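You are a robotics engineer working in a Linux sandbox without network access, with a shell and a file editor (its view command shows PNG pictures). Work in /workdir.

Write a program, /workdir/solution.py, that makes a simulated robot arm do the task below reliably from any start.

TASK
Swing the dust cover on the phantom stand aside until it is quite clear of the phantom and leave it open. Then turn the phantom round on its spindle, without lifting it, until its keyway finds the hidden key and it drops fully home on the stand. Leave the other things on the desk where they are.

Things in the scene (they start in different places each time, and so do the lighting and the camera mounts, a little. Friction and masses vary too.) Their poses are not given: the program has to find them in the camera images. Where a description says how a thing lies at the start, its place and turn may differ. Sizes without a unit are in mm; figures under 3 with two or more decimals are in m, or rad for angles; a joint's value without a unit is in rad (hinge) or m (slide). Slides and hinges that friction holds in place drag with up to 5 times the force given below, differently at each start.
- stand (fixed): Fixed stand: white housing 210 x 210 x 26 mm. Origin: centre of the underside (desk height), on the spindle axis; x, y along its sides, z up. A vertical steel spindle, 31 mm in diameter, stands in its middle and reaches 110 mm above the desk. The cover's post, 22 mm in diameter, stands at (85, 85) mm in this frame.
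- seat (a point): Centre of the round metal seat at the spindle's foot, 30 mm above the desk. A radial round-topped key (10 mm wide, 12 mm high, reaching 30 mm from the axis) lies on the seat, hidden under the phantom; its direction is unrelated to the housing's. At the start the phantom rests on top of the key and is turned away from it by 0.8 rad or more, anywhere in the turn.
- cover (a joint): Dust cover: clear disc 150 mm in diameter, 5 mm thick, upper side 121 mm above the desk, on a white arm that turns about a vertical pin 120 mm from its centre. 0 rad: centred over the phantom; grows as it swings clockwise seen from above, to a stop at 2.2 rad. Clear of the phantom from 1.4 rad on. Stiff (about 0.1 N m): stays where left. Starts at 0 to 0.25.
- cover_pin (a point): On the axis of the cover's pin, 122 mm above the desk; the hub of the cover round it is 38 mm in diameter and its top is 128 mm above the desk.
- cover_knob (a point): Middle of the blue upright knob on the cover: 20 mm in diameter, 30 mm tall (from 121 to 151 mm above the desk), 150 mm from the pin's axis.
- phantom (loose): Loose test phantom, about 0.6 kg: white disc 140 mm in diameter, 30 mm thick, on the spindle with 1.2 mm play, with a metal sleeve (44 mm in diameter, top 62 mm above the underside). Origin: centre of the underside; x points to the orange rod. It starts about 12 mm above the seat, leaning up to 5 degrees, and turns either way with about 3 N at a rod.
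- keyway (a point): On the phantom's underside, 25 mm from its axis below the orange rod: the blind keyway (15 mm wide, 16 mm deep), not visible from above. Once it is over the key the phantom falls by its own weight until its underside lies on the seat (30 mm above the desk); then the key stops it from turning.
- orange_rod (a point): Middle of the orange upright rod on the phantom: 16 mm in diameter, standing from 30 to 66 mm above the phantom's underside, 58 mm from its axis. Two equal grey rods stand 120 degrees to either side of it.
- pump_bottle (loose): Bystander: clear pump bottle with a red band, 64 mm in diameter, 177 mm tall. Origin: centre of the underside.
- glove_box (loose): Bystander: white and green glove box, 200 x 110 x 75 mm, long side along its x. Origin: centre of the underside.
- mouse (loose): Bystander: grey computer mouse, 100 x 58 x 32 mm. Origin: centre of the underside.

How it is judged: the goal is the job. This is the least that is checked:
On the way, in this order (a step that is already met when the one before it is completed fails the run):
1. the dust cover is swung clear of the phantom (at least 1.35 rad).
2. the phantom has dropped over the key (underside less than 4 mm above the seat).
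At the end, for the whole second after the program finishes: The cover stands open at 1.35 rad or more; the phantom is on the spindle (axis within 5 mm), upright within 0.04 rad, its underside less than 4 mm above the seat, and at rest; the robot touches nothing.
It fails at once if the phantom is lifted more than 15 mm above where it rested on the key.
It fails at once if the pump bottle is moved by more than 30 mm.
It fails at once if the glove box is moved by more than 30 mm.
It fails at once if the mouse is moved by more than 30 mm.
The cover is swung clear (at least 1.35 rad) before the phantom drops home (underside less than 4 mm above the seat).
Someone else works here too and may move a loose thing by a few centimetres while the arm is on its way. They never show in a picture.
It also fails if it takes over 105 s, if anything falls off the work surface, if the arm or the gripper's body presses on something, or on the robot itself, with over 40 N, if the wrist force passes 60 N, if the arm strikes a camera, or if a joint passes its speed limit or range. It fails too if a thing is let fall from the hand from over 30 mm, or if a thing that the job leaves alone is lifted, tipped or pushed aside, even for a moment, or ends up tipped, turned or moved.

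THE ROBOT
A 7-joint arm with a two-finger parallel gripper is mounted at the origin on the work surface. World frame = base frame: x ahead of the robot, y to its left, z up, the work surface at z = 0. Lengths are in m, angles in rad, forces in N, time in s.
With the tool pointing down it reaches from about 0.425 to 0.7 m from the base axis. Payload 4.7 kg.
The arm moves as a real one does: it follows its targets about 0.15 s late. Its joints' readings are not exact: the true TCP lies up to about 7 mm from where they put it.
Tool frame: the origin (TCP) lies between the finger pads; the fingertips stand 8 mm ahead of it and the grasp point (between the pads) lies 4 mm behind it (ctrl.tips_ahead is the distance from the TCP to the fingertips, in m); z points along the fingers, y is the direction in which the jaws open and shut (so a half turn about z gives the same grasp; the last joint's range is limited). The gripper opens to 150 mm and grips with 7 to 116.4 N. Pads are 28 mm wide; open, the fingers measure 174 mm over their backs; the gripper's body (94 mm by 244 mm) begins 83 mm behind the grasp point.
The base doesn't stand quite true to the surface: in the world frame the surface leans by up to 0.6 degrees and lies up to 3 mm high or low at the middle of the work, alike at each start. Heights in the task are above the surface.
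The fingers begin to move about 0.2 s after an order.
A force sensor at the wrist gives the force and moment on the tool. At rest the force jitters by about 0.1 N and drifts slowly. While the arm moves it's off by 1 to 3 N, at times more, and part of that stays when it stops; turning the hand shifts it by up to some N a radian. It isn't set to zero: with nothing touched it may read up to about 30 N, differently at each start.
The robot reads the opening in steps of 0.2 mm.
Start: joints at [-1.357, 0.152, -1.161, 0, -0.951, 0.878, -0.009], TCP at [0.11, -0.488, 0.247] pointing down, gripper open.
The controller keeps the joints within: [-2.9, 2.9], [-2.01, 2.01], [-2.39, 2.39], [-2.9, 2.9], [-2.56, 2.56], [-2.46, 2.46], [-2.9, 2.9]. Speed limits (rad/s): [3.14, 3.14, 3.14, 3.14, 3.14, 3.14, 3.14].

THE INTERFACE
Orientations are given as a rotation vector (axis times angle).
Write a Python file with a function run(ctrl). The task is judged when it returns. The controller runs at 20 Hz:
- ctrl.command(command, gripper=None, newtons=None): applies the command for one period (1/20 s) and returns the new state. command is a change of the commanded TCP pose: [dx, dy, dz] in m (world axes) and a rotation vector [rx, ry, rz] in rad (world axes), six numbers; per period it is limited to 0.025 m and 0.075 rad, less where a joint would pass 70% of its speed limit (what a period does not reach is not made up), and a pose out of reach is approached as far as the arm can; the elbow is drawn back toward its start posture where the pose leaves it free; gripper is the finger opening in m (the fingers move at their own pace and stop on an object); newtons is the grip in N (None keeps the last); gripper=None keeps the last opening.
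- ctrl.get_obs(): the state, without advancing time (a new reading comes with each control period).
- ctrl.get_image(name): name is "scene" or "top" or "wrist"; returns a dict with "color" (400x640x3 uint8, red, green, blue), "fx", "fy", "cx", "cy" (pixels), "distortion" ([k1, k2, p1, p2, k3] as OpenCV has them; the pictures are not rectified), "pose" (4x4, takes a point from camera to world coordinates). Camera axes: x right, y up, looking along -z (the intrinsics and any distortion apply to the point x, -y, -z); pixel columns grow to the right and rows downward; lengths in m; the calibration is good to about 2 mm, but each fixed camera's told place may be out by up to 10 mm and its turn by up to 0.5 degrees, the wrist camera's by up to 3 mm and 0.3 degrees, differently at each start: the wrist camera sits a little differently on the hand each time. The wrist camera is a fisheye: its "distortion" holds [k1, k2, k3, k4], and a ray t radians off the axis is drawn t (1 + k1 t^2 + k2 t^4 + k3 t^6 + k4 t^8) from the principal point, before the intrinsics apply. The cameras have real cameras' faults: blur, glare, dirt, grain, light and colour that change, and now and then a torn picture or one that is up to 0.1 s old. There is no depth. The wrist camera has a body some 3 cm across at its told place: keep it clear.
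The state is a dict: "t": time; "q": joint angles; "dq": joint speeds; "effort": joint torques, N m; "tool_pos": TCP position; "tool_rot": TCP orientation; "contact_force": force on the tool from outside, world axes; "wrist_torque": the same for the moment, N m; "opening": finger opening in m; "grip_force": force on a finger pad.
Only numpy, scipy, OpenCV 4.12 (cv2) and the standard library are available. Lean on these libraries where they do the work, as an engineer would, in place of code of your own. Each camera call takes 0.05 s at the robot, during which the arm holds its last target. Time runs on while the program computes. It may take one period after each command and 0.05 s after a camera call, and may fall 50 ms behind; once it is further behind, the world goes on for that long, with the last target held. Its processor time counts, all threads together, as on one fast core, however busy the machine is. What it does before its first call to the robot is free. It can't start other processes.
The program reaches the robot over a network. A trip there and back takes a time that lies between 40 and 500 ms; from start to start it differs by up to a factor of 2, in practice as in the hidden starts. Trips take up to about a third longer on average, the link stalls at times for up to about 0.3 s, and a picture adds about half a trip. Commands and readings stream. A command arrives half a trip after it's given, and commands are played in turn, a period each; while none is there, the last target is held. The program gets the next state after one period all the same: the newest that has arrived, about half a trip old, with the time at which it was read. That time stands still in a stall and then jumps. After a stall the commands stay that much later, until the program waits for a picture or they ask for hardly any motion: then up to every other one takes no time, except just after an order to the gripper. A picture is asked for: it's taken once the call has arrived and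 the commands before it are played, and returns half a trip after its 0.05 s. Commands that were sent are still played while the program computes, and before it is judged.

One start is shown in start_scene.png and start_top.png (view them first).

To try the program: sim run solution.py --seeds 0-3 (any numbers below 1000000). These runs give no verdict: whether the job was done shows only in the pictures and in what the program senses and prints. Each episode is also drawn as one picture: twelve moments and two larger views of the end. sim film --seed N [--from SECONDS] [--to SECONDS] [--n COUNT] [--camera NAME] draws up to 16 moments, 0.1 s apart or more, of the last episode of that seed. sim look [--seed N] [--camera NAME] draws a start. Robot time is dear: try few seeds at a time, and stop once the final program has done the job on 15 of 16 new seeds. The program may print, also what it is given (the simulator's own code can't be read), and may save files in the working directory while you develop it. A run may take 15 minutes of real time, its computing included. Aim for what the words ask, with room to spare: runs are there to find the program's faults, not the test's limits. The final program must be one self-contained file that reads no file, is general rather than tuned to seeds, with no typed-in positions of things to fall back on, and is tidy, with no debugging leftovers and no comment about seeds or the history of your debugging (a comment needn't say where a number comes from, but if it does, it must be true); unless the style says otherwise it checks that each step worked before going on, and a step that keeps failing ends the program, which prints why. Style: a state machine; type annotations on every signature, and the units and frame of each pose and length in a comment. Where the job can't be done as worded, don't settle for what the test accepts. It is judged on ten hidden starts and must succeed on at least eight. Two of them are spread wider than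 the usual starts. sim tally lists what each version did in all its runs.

View /workdir/start_scene.png

View /workdir/start_top.png

```bash
cd /workdir; ls -la; sim --help; sim run --help; sim look --help; sim film --help; nproc; python3 -V
```

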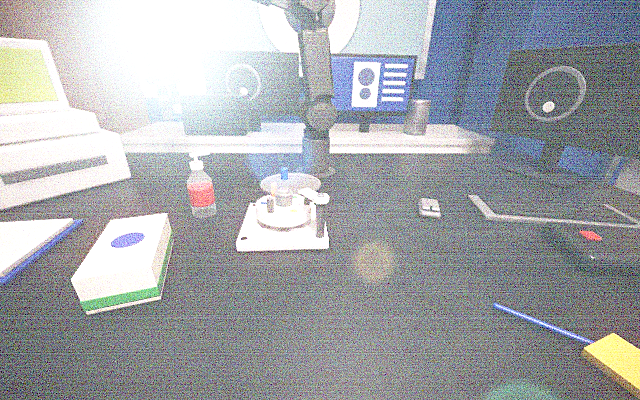

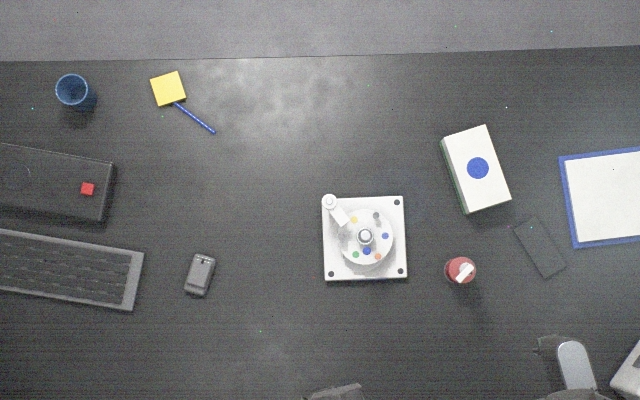

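```text
total 1076
drwxr-xr-x  3 agent agent   4096 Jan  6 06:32 .
drwxr-xr-x 23 root  root    4096 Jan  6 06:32 ..
drwxr-xr-x  2 agent agent   4096 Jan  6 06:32 pics
-rw-r--r--  1 agent agent 621589 Jan  1  1970 start_scene.png
-rw-r--r--  1 agent agent 466784 Jan  1  1970 start_top.png
usage: sim [-h] {run,look,film,tally} ...

positional arguments:
  {run,look,film,tally}

options:
  -h, --help            show this help message and exit
usage: sim run [-h] [--seeds SEEDS] [--film] program

positional arguments:
  program

options:
  -h, --help     show this help message and exit
  --seeds SEEDS
  --film
usage: sim look [-h] [--seed SEED] [--camera CAMERA]

options:
  -h, --help       show this help message and exit
  --seed SEED
  --camera CAMERA
usage: sim film [-h] [--seed SEED] [--from START] [--to STOP] [--n N]
                [--camera CAMERA]

options:
  -h, --help       show this help message and exit
  --seed SEED
  --from START
  --to STOP
  --n N
  --camera CAMERA
4
Python 3.13.15
```

```bash
cd /workdir; for s in 1 2 3 4 5 6; do sim look --seed $s --camera top; done; sim look --seed 1 --camera wrist; sim look --seed 1; ls -la pics; sim tally
```

```text
picture: /workdir/pics/look_1.png
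picture: /workdir/pics/look_2.png
picture: /workdir/pics/look_3.png
picture: /workdir/pics/look_4.png
picture: /workdir/pics/look_5.png
picture: /workdir/pics/look_6.png
picture: /workdir/pics/look_7.png
picture: /workdir/pics/look_8.png
total 2728
drwxr-xr-x 2 agent agent   4096 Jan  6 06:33 .
drwxr-xr-x 3 agent agent   4096 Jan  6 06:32 ..
-rw-r--r-- 1 agent agent 245938 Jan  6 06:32 look_1.png
-rw-r--r-- 1 agent agent 489782 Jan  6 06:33 look_2.png
-rw-r--r-- 1 agent agent 321388 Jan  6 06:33 look_3.png
-rw-r--r-- 1 agent agent 241106 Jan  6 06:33 look_4.png
-rw-r--r-- 1 agent agent 227879 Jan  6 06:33 look_5.png
-rw-r--r-- 1 agent agent 535128 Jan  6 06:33 look_6.png
-rw-r--r-- 1 agent agent 339139 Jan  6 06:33 look_7.png
-rw-r--r-- 1 agent agent 372613 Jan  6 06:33 look_8.png
no runs yet
```

```bash
cd /workdir; python3 -c "
import cv2,numpy as np
im=[cv2.imread(f'pics/look_{i}.png') for i in range(1,9)]
print([i.shape for i in im])
cv2.imwrite('m.png',np.vstack([np.hstack(im[i:i+2]) for i in range(0,8,2)]))
"
```

View /workdir/m.png

```text
[(400, 640, 3), (400, 640, 3), (400, 640, 3), (400, 640, 3), (400, 640, 3), (400, 640, 3), (400, 640, 3), (400, 640, 3)]
```

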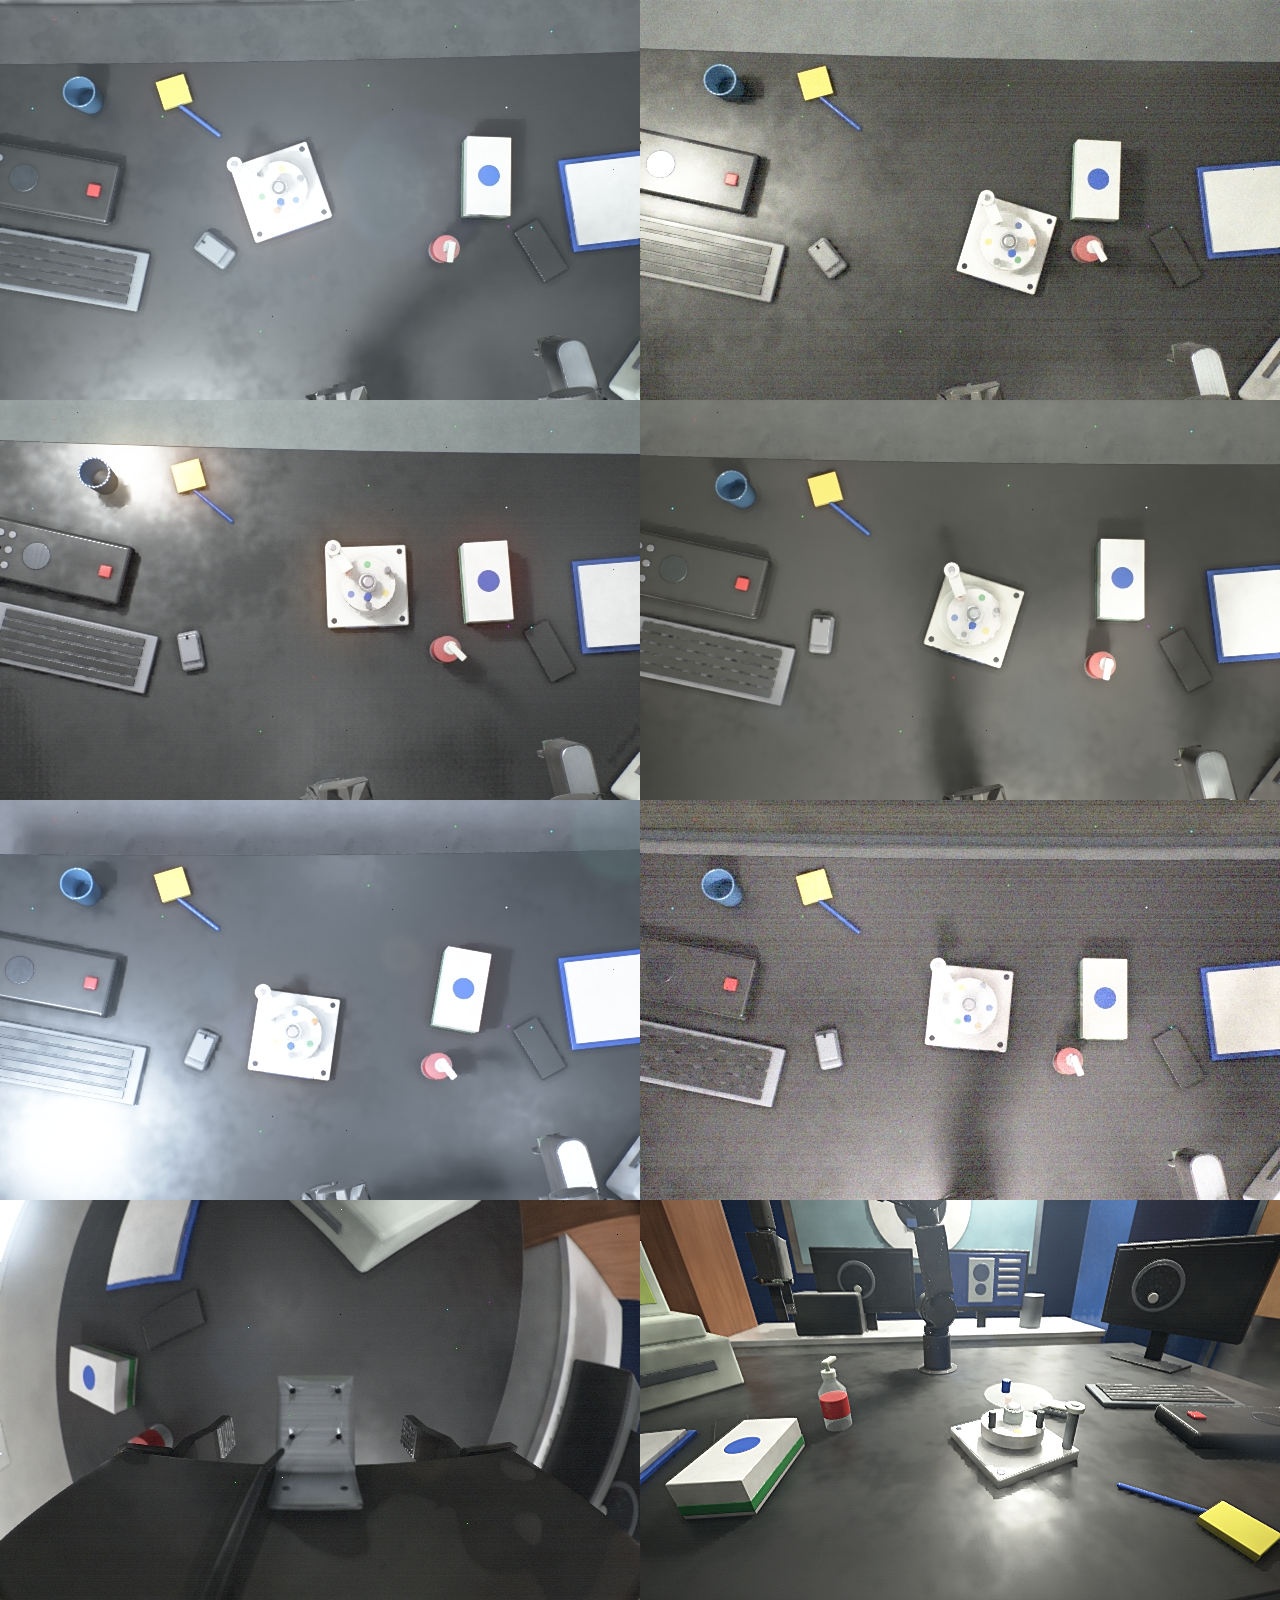

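```bash
cd /workdir; mkdir -p data; cat > probe1.py <<'E'
import numpy as np, pickle, cv2, time
from scipy.spatial.transform import Rotation as R
def run(ctrl):
    np.set_printoptions(precision=4,suppress=True,linewidth=150)
    o=ctrl.get_obs(); print(o, ctrl.tips_ahead, [a for a in dir(ctrl) if a[0]!='_'])
    D=[];L=[]
    def snap(n):
        im=ctrl.get_image(n); o=ctrl.get_obs(); D.append((n,im,o)); return im
    for n in ['top','top','top','scene','wrist']:
        im=snap(n); print(n,ctrl.get_obs()['t'],{k:v for k,v in im.items() if k!='color'})
    p=np.array(o['tool_pos']); r=R.from_rotvec(o['tool_rot']); print(r.as_matrix())
    def go(P,Rr,T,g=None):
        nonlocal p,r
        n=int(T*20); dp=np.array(P)-p; dr=(Rr*r.inv()).as_rotvec()
        s=np.diff((1-np.cos(np.linspace(0,np.pi,n+1)))/2)
        for k in s:
            o=ctrl.command(np.r_[dp*k,dr*k],gripper=g); L.append(o)
        p=np.array(P);r=Rr
        for k in range(14): o=ctrl.command(np.zeros(6)); L.append(o)
        print(o['t'],o['tool_pos'],P,(R.from_rotvec(o['tool_rot'])*r.inv()).as_rotvec(),o['q'],o['contact_force'])
    def down(y): return R.from_euler('z',y)*R.from_euler('x',np.pi)
    m=r.as_matrix(); y0=np.arctan2(m[1,0],m[0,0]); print('yaw',y0)
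    go([0.2,-0.46,0.33],down(y0),1.2)
    go([0.5,-0.1,0.33],down(y0+1.2),2.5)
    snap('wrist');snap('scene');snap('top')
    go([0.5,-0.08,0.25],down(y0+1.35),1.2,0.0)
    snap('wrist');snap('scene')
    go([0.55,-0.08,0.21],down(y0+1.35),1.2)
    snap('wrist');snap('scene')
    pickle.dump((D,L),open('data/probe1.pkl','wb'))
E
sim run probe1.py --seeds 3
```

```text
seed 3: ran (13.3 s)
  peaks (forces smoothed over 0.04 s; joint_speed as a share of its limit): {'wrist_N': 4.5, 'joint_speed': 0.21}
  printed:
    {'t': 0.0, 'q': array([-1.3615,  0.159 , -1.1717,  0.0045, -0.9564,  0.8752, -0.0093]), 'dq': array([-0.0036, -0.0147,  0.0175, -0.0008,  0.0003,  0.0114,  0.0003]), 'effort': array([  0.1264, -28.2825,  22.9395,  -0.8625,   2.8656,  -0.034 ,   0.0042]), 'tool_pos': array([ 0.1092, -0.4829,  0.2374]), 'tool_rot': array([-1.9561, -2.4411, -0.0258]), 'contact_force': array([4.9406, 0.0522, 0.6021]), 'wrist_torque': array([ 0.0041, -0.0649, -0.0452]), 'grip_force': 0.0, 'opening': 0.14996800000000002} 0.008 ['MotionError', 'command', 'get_image', 'get_obs', 'tips_ahead']
    top 0.1917 {'fx': 707.3, 'fy': 707.3, 'cx': 329.0, 'cy': 208.4, 'distortion': array([0.0956, 0.    , 0.    , 0.    , 0.    ]), 'pose': array([[ 0.0235,  0.9957, -0.0891,  0.3507],
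           [-0.9997,  0.0227, -0.0092, -0.0082],
           [-0.0071,  0.0893,  0.996 ,  1.8585],
           [ 0.    ,  0.    ,  0.    ,  1.    ]])}
    top 0.4417 {'fx': 707.3, 'fy': 707.3, 'cx': 329.0, 'cy': 208.4, 'distortion': array([0.0956, 0.    , 0.    , 0.    , 0.    ]), 'pose': array([[ 0.0235,  0.9957, -0.0891,  0.3507],
           [-0.9997,  0.0227, -0.0092, -0.0082],
           [-0.0071,  0.0893,  0.996 ,  1.8585],
           [ 0.    ,  0.    ,  0.    ,  1.    ]])}
    top 0.7 {'fx': 707.3, 'fy': 707.3, 'cx': 329.0, 'cy': 208.4, 'distortion': array([0.0956, 0.    , 0.    , 0.    , 0.    ]), 'pose': array([[ 0.0235,  0.9957, -0.0891,  0.3507],
           [-0.9997,  0.0227, -0.0092, -0.0082],
           [-0.0071,  0.0893,  0.996 ,  1.8585],
           [ 0.    ,  0.    ,  0.    ,  1.    ]])}
    scene 0.9583 {'fx': 273.29629629629625, 'fy': 273.29629629629625, 'cx': 319.5, 'cy': 199.5, 'distortion': array([-0.0058,  0.0002,  0.    ,  0.    ,  0.    ]), 'pose': array([[ 0.1049, -0.456 ,  0.8838,  1.1048],
           [ 0.9945,  0.0504, -0.092 , -0.0686],
           [-0.0026,  0.8885,  0.4588,  0.3875],
           [ 0.    ,  0.    ,  0.    ,  1.    ]])}
    wrist 1.2167 {'fx': 247.98000000000002, 'fy': 248.108, 'cx': 318.444, 'cy': 199.408, 'distortion': array([-0.0232,  0.0014, -0.0012, -0.0002]), 'pose': array([[-0.9763,  0.2104,  0.0508,  0.1268],
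           [-0.2164, -0.9444, -0.2474, -0.5587],
           [-0.0041, -0.2525,  0.9676,  0.4308],
           [ 0.    ,  0.    ,  0.    ,  1.    ]])}
    [[-0.2179  0.976  -0.0001]
     [ 0.9757  0.2179  0.0212]
     [ 0.0207  0.0045 -0.9998]]
    yaw 1.7905576385478525
    3.1167 [ 0.1994 -0.4653  0.339 ] [0.2, -0.46, 0.33] [-0.0207  0.0003 -0.0001] [-1.1674  0.1958 -0.901  -0.0093 -0.9547  1.0711  0.1795] [ 5.4692 -0.3378  2.8398]
    6.3167 [ 0.5012 -0.1049  0.3391] [0.5, -0.1, 0.33] [-0.0077 -0.0197  0.003 ] [-0.2123  0.2093 -0.8875 -0.0038 -0.9446  1.0792 -0.0659] [ 3.591  -0.0191  2.9321]
    8.9917 [ 0.5013 -0.0848  0.2592] [0.5, -0.08, 0.25] [-0.0047 -0.0212  0.0031] [-0.1759  0.1542 -1.1315 -0.0009 -0.9414  0.8928 -0.1781] [3.529  0.0882 2.7222]
    11.4083 [ 0.5512 -0.0846  0.2192] [0.55, -0.08, 0.21] [-0.0042 -0.0207  0.0031] [-0.1599  0.2846 -1.081  -0.0009 -0.8789  0.876  -0.1622] [ 3.5435 -0.1759  3.0413]
seed 3 drawn, picture: /workdir/pics/film_1_3.png
1 run
```

```bash
cd /workdir; python3 -c "
import cv2,numpy as np,pickle
np.set_printoptions(precision=4,suppress=True,linewidth=170)
from scipy.spatial.transform import Rotation as R
D,L=pickle.load(open('data/probe1.pkl','rb'))
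for n,im,o in D:
    print(n,o['t'],o['tool_pos'],o['tool_rot'],o['q'])
    if n=='wrist':
        T=np.eye(4);T[:3,:3]=R.from_rotvec(o['tool_rot']).as_matrix();T[:3,3]=o['tool_pos']
        print(np.linalg.inv(T)@im['pose'])
for o in L[:45]+L[100:140]: print(round(o['t'],3),o['tool_pos'],o['contact_force'],o['wrist_torque'],o['opening'])
im=[d[1]['color'][...,::-1] for d in D[5:]]+[D[0][1]['color'][...,::-1]]
cv2.imwrite('m.png',np.vstack([np.hstack(im[i:i+2]) for i in range(0,8,2)]))
"
```

View /workdir/m.png

View /workdir/pics/film_1_3.png

```text
top 0.1917 [ 0.1092 -0.4834  0.2386] [-1.9576 -2.4424 -0.0232] [-1.3617  0.1579 -1.1703  0.0044 -0.9561  0.8754 -0.0093]
top 0.4417 [ 0.1091 -0.483   0.2377] [-1.9568 -2.4412 -0.0252] [-1.3618  0.1588 -1.1714  0.0044 -0.9563  0.8752 -0.0093]
top 0.7 [ 0.1092 -0.4834  0.2384] [-1.9576 -2.4422 -0.0235] [-1.3619  0.1582 -1.1706  0.0044 -0.9561  0.8752 -0.0093]
scene 0.9583 [ 0.1092 -0.4835  0.2385] [-1.9577 -2.4423 -0.0233] [-1.3619  0.1581 -1.1705  0.0044 -0.9561  0.8752 -0.0093]
wrist 1.2167 [ 0.1091 -0.4833  0.2381] [-1.9573 -2.4418 -0.0242] [-1.3619  0.1584 -1.1709  0.0044 -0.9562  0.8752 -0.0093]
[[ 0.0012 -0.9722 -0.234  -0.0738]
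 [-1.     -0.0013  0.0001  0.0016]
 [-0.0004  0.234  -0.9722 -0.1941]
 [ 0.      0.      0.      1.    ]]
wrist 6.575 [ 0.5013 -0.1049  0.3391] [ 0.2308  3.1126 -0.0096] [-0.2123  0.2093 -0.8876 -0.0037 -0.9441  1.0795 -0.0659]
[[ 0.0013 -0.9721 -0.2346 -0.0738]
 [-1.     -0.0013  0.0001  0.0016]
 [-0.0004  0.2346 -0.9721 -0.1939]
 [ 0.      0.      0.      1.    ]]
scene 6.8333 [ 0.5013 -0.1049  0.3391] [ 0.2308  3.1126 -0.0096] [-0.2123  0.2093 -0.8876 -0.0036 -0.9441  1.0796 -0.0659]
top 7.0917 [ 0.5013 -0.1049  0.3391] [ 0.2308  3.1126 -0.0096] [-0.2123  0.2093 -0.8876 -0.0036 -0.9441  1.0796 -0.0659]
wrist 9.25 [ 0.5014 -0.0848  0.2592] [-0.0032  3.1202 -0.0073] [-0.1758  0.1542 -1.1315 -0.0009 -0.9414  0.8925 -0.1781]
[[ 0.0013 -0.9721 -0.2346 -0.0738]
 [-1.     -0.0013  0.      0.0016]
 [-0.0003  0.2346 -0.9721 -0.1939]
 [ 0.      0.      0.      1.    ]]
scene 9.5083 [ 0.5014 -0.0848  0.2592] [-0.0032  3.1201 -0.0073] [-0.1758  0.1542 -1.1315 -0.0009 -0.9414  0.8925 -0.1781]
wrist 11.675 [ 0.5515 -0.0847  0.2191] [-0.0033  3.1201 -0.0068] [-0.1599  0.2847 -1.081  -0.0009 -0.879   0.875  -0.1622]
[[ 0.0012 -0.9719 -0.2354 -0.0737]
 [-1.     -0.0013 -0.0001  0.0017]
 [-0.0002  0.2354 -0.9719 -0.1939]
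 [ 0.      0.      0.      1.    ]]
scene 11.9333 [ 0.5515 -0.0847  0.2191] [-0.0033  3.1201 -0.0068] [-0.1599  0.2847 -1.0809 -0.0009 -0.8789  0.875  -0.1622]
1.267 [ 0.1092 -0.4834  0.2384] [ 5.0768 -0.4408  3.682 ] [-0.0507 -0.0785 -0.0459] 0.14996800000000002
1.317 [ 0.1092 -0.4833  0.2382] [ 4.9199 -0.3834  2.8176] [-0.0378 -0.0805 -0.0431] 0.14996800000000002
1.367 [ 0.1092 -0.4833  0.2382] [ 4.8585 -0.6537  3.1007] [-0.0375 -0.0812 -0.0377] 0.14996800000000002
1.417 [ 0.1092 -0.4834  0.2384] [ 5.3363 -0.3991  3.6704] [-0.0522 -0.0778 -0.0452] 0.14996800000000002
1.467 [ 0.1092 -0.4833  0.2382] [ 5.22   -0.473   2.7713] [-0.0399 -0.0747 -0.0418] 0.14996800000000002
1.517 [ 0.1092 -0.4833  0.2382] [ 4.8589 -0.6967  2.447 ] [-0.0393 -0.0749 -0.0424] 0.14996800000000002
1.567 [ 0.1096 -0.4831  0.2386] [ 3.2167 -1.1866  2.4318] [-0.063   0.0746 -0.0468] 0.14996800000000002
1.617 [ 0.1118 -0.4826  0.2404] [ 4.4982 -0.2054  2.0451] [-0.0107 -0.065  -0.0326] 0.14996800000000002
1.667 [ 0.1146 -0.4827  0.244 ] [ 4.1621 -0.3258  2.5445] [-0.0384 -0.0602 -0.0383] 0.14996800000000002
1.717 [ 0.1174 -0.483   0.2483] [ 5.0128 -0.9749  3.634 ] [-0.0538 -0.0164 -0.0352] 0.14996800000000002
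1.767 [ 0.1211 -0.483   0.2533] [ 4.6347 -1.056   3.5344] [-0.0461 -0.0238 -0.0441] 0.14996800000000002
1.817 [ 0.1255 -0.4828  0.2588] [ 4.8542 -0.9169  2.4827] [-0.025  -0.0402 -0.0455] 0.14996800000000002
1.867 [ 0.1305 -0.4824  0.2646] [ 5.0884 -1.0932  2.2908] [-0.0287 -0.0492 -0.0449] 0.14996800000000002
1.917 [ 0.1359 -0.4818  0.2706] [ 5.1413 -1.5624  1.6961] [-0.0273 -0.0616 -0.0409] 0.14996800000000002
1.967 [ 0.1415 -0.4807  0.2771] [ 5.5565 -1.786   2.5384] [-0.0399 -0.0809 -0.0394] 0.14996800000000002
2.017 [ 0.1472 -0.479   0.2841] [4.6282 0.2766 3.4964] [-0.0077 -0.0635 -0.0367] 0.14996800000000002
2.067 [ 0.1528 -0.4768  0.2912] [ 3.8615 -1.013   3.3343] [-0.0149 -0.0836 -0.0391] 0.14996800000000002
2.117 [ 0.1583 -0.474   0.2983] [ 4.1799 -1.1874  4.377 ] [-0.0186 -0.0922 -0.0424] 0.14996800000000002
2.167 [ 0.1639 -0.4717  0.3046] [4.105  0.5797 3.2292] [ 0.0951 -0.0526 -0.0294] 0.14996800000000002
2.217 [ 0.1697 -0.4705  0.3104] [ 5.2428 -0.6822  3.5174] [-0.0114 -0.1056 -0.0373] 0.14996800000000002
2.267 [ 0.175  -0.4688  0.3159] [ 6.1506 -0.2102  3.3019] [ 0.039  -0.0892 -0.042 ] 0.14996800000000002
2.317 [ 0.1801 -0.4674  0.3212] [ 5.9414 -0.9626  2.9906] [ 0.0122 -0.1036 -0.0289] 0.14996800000000002
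2.367 [ 0.1848 -0.4659  0.3259] [5.7733 0.3863 3.4303] [ 0.0458 -0.0917 -0.0344] 0.14996800000000002
2.417 [ 0.1893 -0.4648  0.33  ] [ 4.9769 -1.013   5.0475] [ 0.0236 -0.0966 -0.0433] 0.14996800000000002
2.467 [ 0.1935 -0.4638  0.3331] [ 5.0295 -0.4551  3.6694] [ 0.0182 -0.0998 -0.0381] 0.14996800000000002
2.517 [ 0.1973 -0.4628  0.3354] [ 4.5961 -0.661   3.6746] [ 0.0186 -0.1011 -0.0438] 0.14996800000000002
2.567 [ 0.2007 -0.4617  0.3371] [ 4.576  -0.5227  3.3681] [ 0.0314 -0.0981 -0.0321] 0.14996800000000002
2.617 [ 0.2039 -0.4609  0.3382] [8.5597 1.5216 2.8436] [ 0.1938 -0.4528 -0.0134] 0.14996800000000002
2.667 [ 0.2039 -0.4617  0.3389] [ 4.9814 -0.2404  2.326 ] [ 0.0107 -0.0837 -0.0259] 0.14996800000000002
2.717 [ 0.2027 -0.4626  0.339 ] [ 4.8224 -0.4256  2.7629] [ 0.007  -0.0669 -0.0331] 0.14996800000000002
2.767 [ 0.2018 -0.4633  0.339 ] [ 4.7736 -0.8517  2.7677] [ 0.0151 -0.0672 -0.0391] 0.14996800000000002
2.817 [ 0.201  -0.4638  0.3389] [ 4.9804 -0.7713  3.1449] [ 0.0121 -0.069  -0.0392] 0.14996800000000002
2.867 [ 0.2004 -0.4643  0.3389] [ 5.4053 -0.7772  3.0085] [ 0.0143 -0.0687 -0.047 ] 0.14996800000000002
2.917 [ 0.1999 -0.4647  0.3389] [ 4.9866 -0.5627  2.7393] [ 0.0086 -0.0681 -0.0408] 0.14996800000000002
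2.967 [ 0.1996 -0.465   0.3389] [ 5.2548 -0.6376  2.6415] [ 0.0229 -0.0699 -0.0452] 0.14996800000000002
3.017 [ 0.1994 -0.4651  0.339 ] [ 4.975  -0.9473  2.7116] [ 0.0173 -0.0767 -0.0447] 0.14996800000000002
3.067 [ 0.1994 -0.4653  0.339 ] [ 5.0191 -0.7087  3.0916] [ 0.0223 -0.0679 -0.0472] 0.14996800000000002
3.117 [ 0.1994 -0.4653  0.339 ] [ 5.4692 -0.3378  2.8398] [ 0.027  -0.0924 -0.039 ] 0.14996800000000002
3.167 [ 0.1994 -0.4654  0.339 ] [ 5.1987 -0.7174  2.8852] [ 0.0242 -0.0695 -0.0441] 0.14996800000000002
3.217 [ 0.1995 -0.4654  0.3391] [ 5.3271 -0.8977  3.1896] [ 0.0294 -0.0812 -0.0423] 0.14996800000000002
3.267 [ 0.1995 -0.4655  0.3391] [ 5.4236 -0.6731  3.1137] [ 0.0187 -0.0769 -0.0383] 0.14996800000000002
3.317 [ 0.1995 -0.4656  0.3391] [ 5.2086 -0.7155  3.007 ] [ 0.0158 -0.0682 -0.0474] 0.14996800000000002
3.367 [ 0.1997 -0.4655  0.3391] [ 4.916  -0.8744  2.7807] [ 0.0205 -0.0683 -0.0466] 0.14996800000000002
3.417 [ 0.2002 -0.4653  0.3391] [ 4.4323 -0.7153  2.9928] [ 0.0059 -0.028  -0.0395] 0.14996800000000002
3.467 [ 0.2014 -0.4648  0.3391] [ 4.4379 -0.6782  2.8354] [ 0.0082 -0.0464 -0.0426] 0.14996800000000002
6.267 [ 0.5011 -0.1049  0.3391] [3.6207 0.0156 2.8377] [-0.0185 -0.0145 -0.0133] 0.14996800000000002
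6.317 [ 0.5012 -0.1049  0.3391] [ 3.591  -0.0191  2.9321] [-0.0247 -0.0064 -0.011 ] 0.14996800000000002
7.142 [ 0.5013 -0.1049  0.3391] [3.3746 0.1475 3.0288] [-0.0113 -0.005  -0.0093] 0.14996800000000002
7.192 [ 0.5013 -0.1049  0.3391] [3.4408 0.0171 3.0396] [-0.0159 -0.0009 -0.0202] 0.14996800000000002
7.242 [ 0.5013 -0.1049  0.3391] [ 3.7644 -0.0253  3.0702] [-0.0141 -0.0077 -0.0142] 0.14996800000000002
7.292 [ 0.5013 -0.1049  0.3391] [ 3.38   -0.1784  2.9109] [-0.0149 -0.0061 -0.0148] 0.14996800000000002
7.342 [ 0.5013 -0.1049  0.3391] [ 3.7204 -0.0159  3.2387] [-0.016  -0.0059 -0.019 ] 0.14996800000000002
7.392 [ 0.5013 -0.1049  0.3392] [ 3.6355 -0.1009  3.1737] [-0.0221 -0.0085 -0.0214] 0.14996800000000002
7.442 [ 0.5013 -0.1046  0.3391] [ 3.4138 -0.2267  2.9263] [-0.0399  0.0036 -0.0123] 0.14960400000000001
7.492 [ 0.5018 -0.1044  0.3388] [ 3.5279 -0.4939  4.491 ] [-0.0304  0.0138 -0.013 ] 0.143962
7.542 [ 0.5026 -0.104   0.3364] [ 4.7689 -0.5946  4.319 ] [-0.0446 -0.0626 -0.0109] 0.13468
7.592 [ 0.5026 -0.1034  0.3324] [ 3.645  -0.5204  2.6531] [-0.0362 -0.0059 -0.0161] 0.124306
7.642 [ 0.5027 -0.1027  0.3286] [ 3.556  -0.5792  2.9189] [-0.0388 -0.0195 -0.0101] 0.113568
7.692 [ 0.5027 -0.1018  0.3251] [ 3.2639 -0.6673  3.0688] [-0.0291 -0.0113 -0.0121] 0.102648
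7.742 [ 0.5026 -0.1006  0.3212] [ 3.3428 -0.7297  3.4194] [-0.0134 -0.0135 -0.0109] 0.091728
7.792 [ 0.5026 -0.0993  0.3168] [ 3.0155 -0.9419  3.45  ] [-0.0084 -0.007  -0.0166] 0.080626
7.842 [ 0.5025 -0.0981  0.3121] [ 2.9701 -1.4489  3.3752] [-0.0308 -0.0006 -0.0061] 0.069706
7.892 [ 0.5024 -0.0968  0.3072] [ 3.146  -0.8862  4.2229] [-0.0274  0.0085 -0.011 ] 0.058604
7.942 [ 0.5023 -0.0955  0.3022] [3.1328 0.011  3.7198] [-0.0256  0.0045 -0.0095] 0.047684000000000004
7.992 [ 0.5022 -0.0942  0.297 ] [ 2.5527 -0.2836  3.2301] [-0.0247  0.004  -0.0057] 0.036764
8.042 [ 0.502  -0.0929  0.2918] [ 3.4078 -0.3504  3.1284] [-0.0333 -0.0005 -0.0041] 0.025662
8.092 [ 0.5018 -0.0916  0.2868] [ 3.8691 -0.1587  3.1789] [-0.0176 -0.0021  0.0045] 0.014742
8.142 [ 0.5016 -0.0904  0.2819] [ 3.2831 -0.4697  2.8706] [-0.0173 -0.0113 -0.0012] 0.0054600000000000004
8.192 [ 0.5013 -0.0892  0.2774] [ 3.265  -1.1501  2.5466] [-0.0183 -0.0115 -0.0041] 0.00182
8.242 [ 0.501  -0.0882  0.2732] [ 3.2401 -0.2182  2.6211] [-0.0175 -0.0042 -0.007 ] 0.000728
8.292 [ 0.5007 -0.0872  0.2695] [3.1464 0.0449 3.3533] [-0.0242 -0.0033 -0.0085] 0.000546
8.342 [ 0.5005 -0.0864  0.2663] [ 3.3926 -0.9214  2.9429] [-0.0236  0.0017  0.0048] 0.000546
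8.392 [ 0.5003 -0.0858  0.2637] [ 2.763  -1.1234  3.0514] [-0.022   0.0221 -0.0031] 0.000546
8.442 [ 0.5007 -0.0853  0.2618] [ 3.7326 -0.2047  2.7319] [-0.0269 -0.0128 -0.002 ] 0.000546
8.492 [ 0.5008 -0.085   0.2605] [ 3.3376 -0.3714  2.2184] [-0.0195 -0.0013  0.0063] 0.000546
8.542 [ 0.5009 -0.0849  0.2597] [ 3.3573 -0.4126  2.452 ] [-0.0224 -0.0033 -0.0049] 0.000546
8.592 [ 0.501  -0.0848  0.2594] [ 3.5871 -0.1784  2.4842] [-0.0224 -0.0086 -0.001 ] 0.000546
8.642 [ 0.5011 -0.0848  0.2593] [ 3.2059 -0.1114  2.7634] [-0.0281 -0.0106 -0.0089] 0.000546
8.692 [ 0.5012 -0.0848  0.2593] [ 3.4773 -0.0048  2.7541] [-0.0238 -0.0056 -0.0013] 0.000546
8.742 [ 0.5012 -0.0848  0.2593] [3.5189 0.0344 2.7038] [-0.0209  0.0014 -0.0059] 0.000546
8.792 [ 0.5013 -0.0848  0.2592] [3.5952 0.0482 2.7804] [-0.0244 -0.0055 -0.0109] 0.000546
8.842 [ 0.5013 -0.0848  0.2592] [ 3.2307 -0.0824  2.6421] [-0.0223  0.0027 -0.006 ] 0.000546
8.892 [ 0.5013 -0.0848  0.2592] [3.5505 0.0263 2.5944] [-0.0259 -0.0057 -0.0044] 0.000546
8.942 [ 0.5013 -0.0848  0.2592] [3.4654 0.0178 2.778 ] [-0.0274  0.0009 -0.0041] 0.000546
8.992 [ 0.5013 -0.0848  0.2592] [3.529  0.0882 2.7222] [-0.0232 -0.007  -0.0094] 0.000546
```

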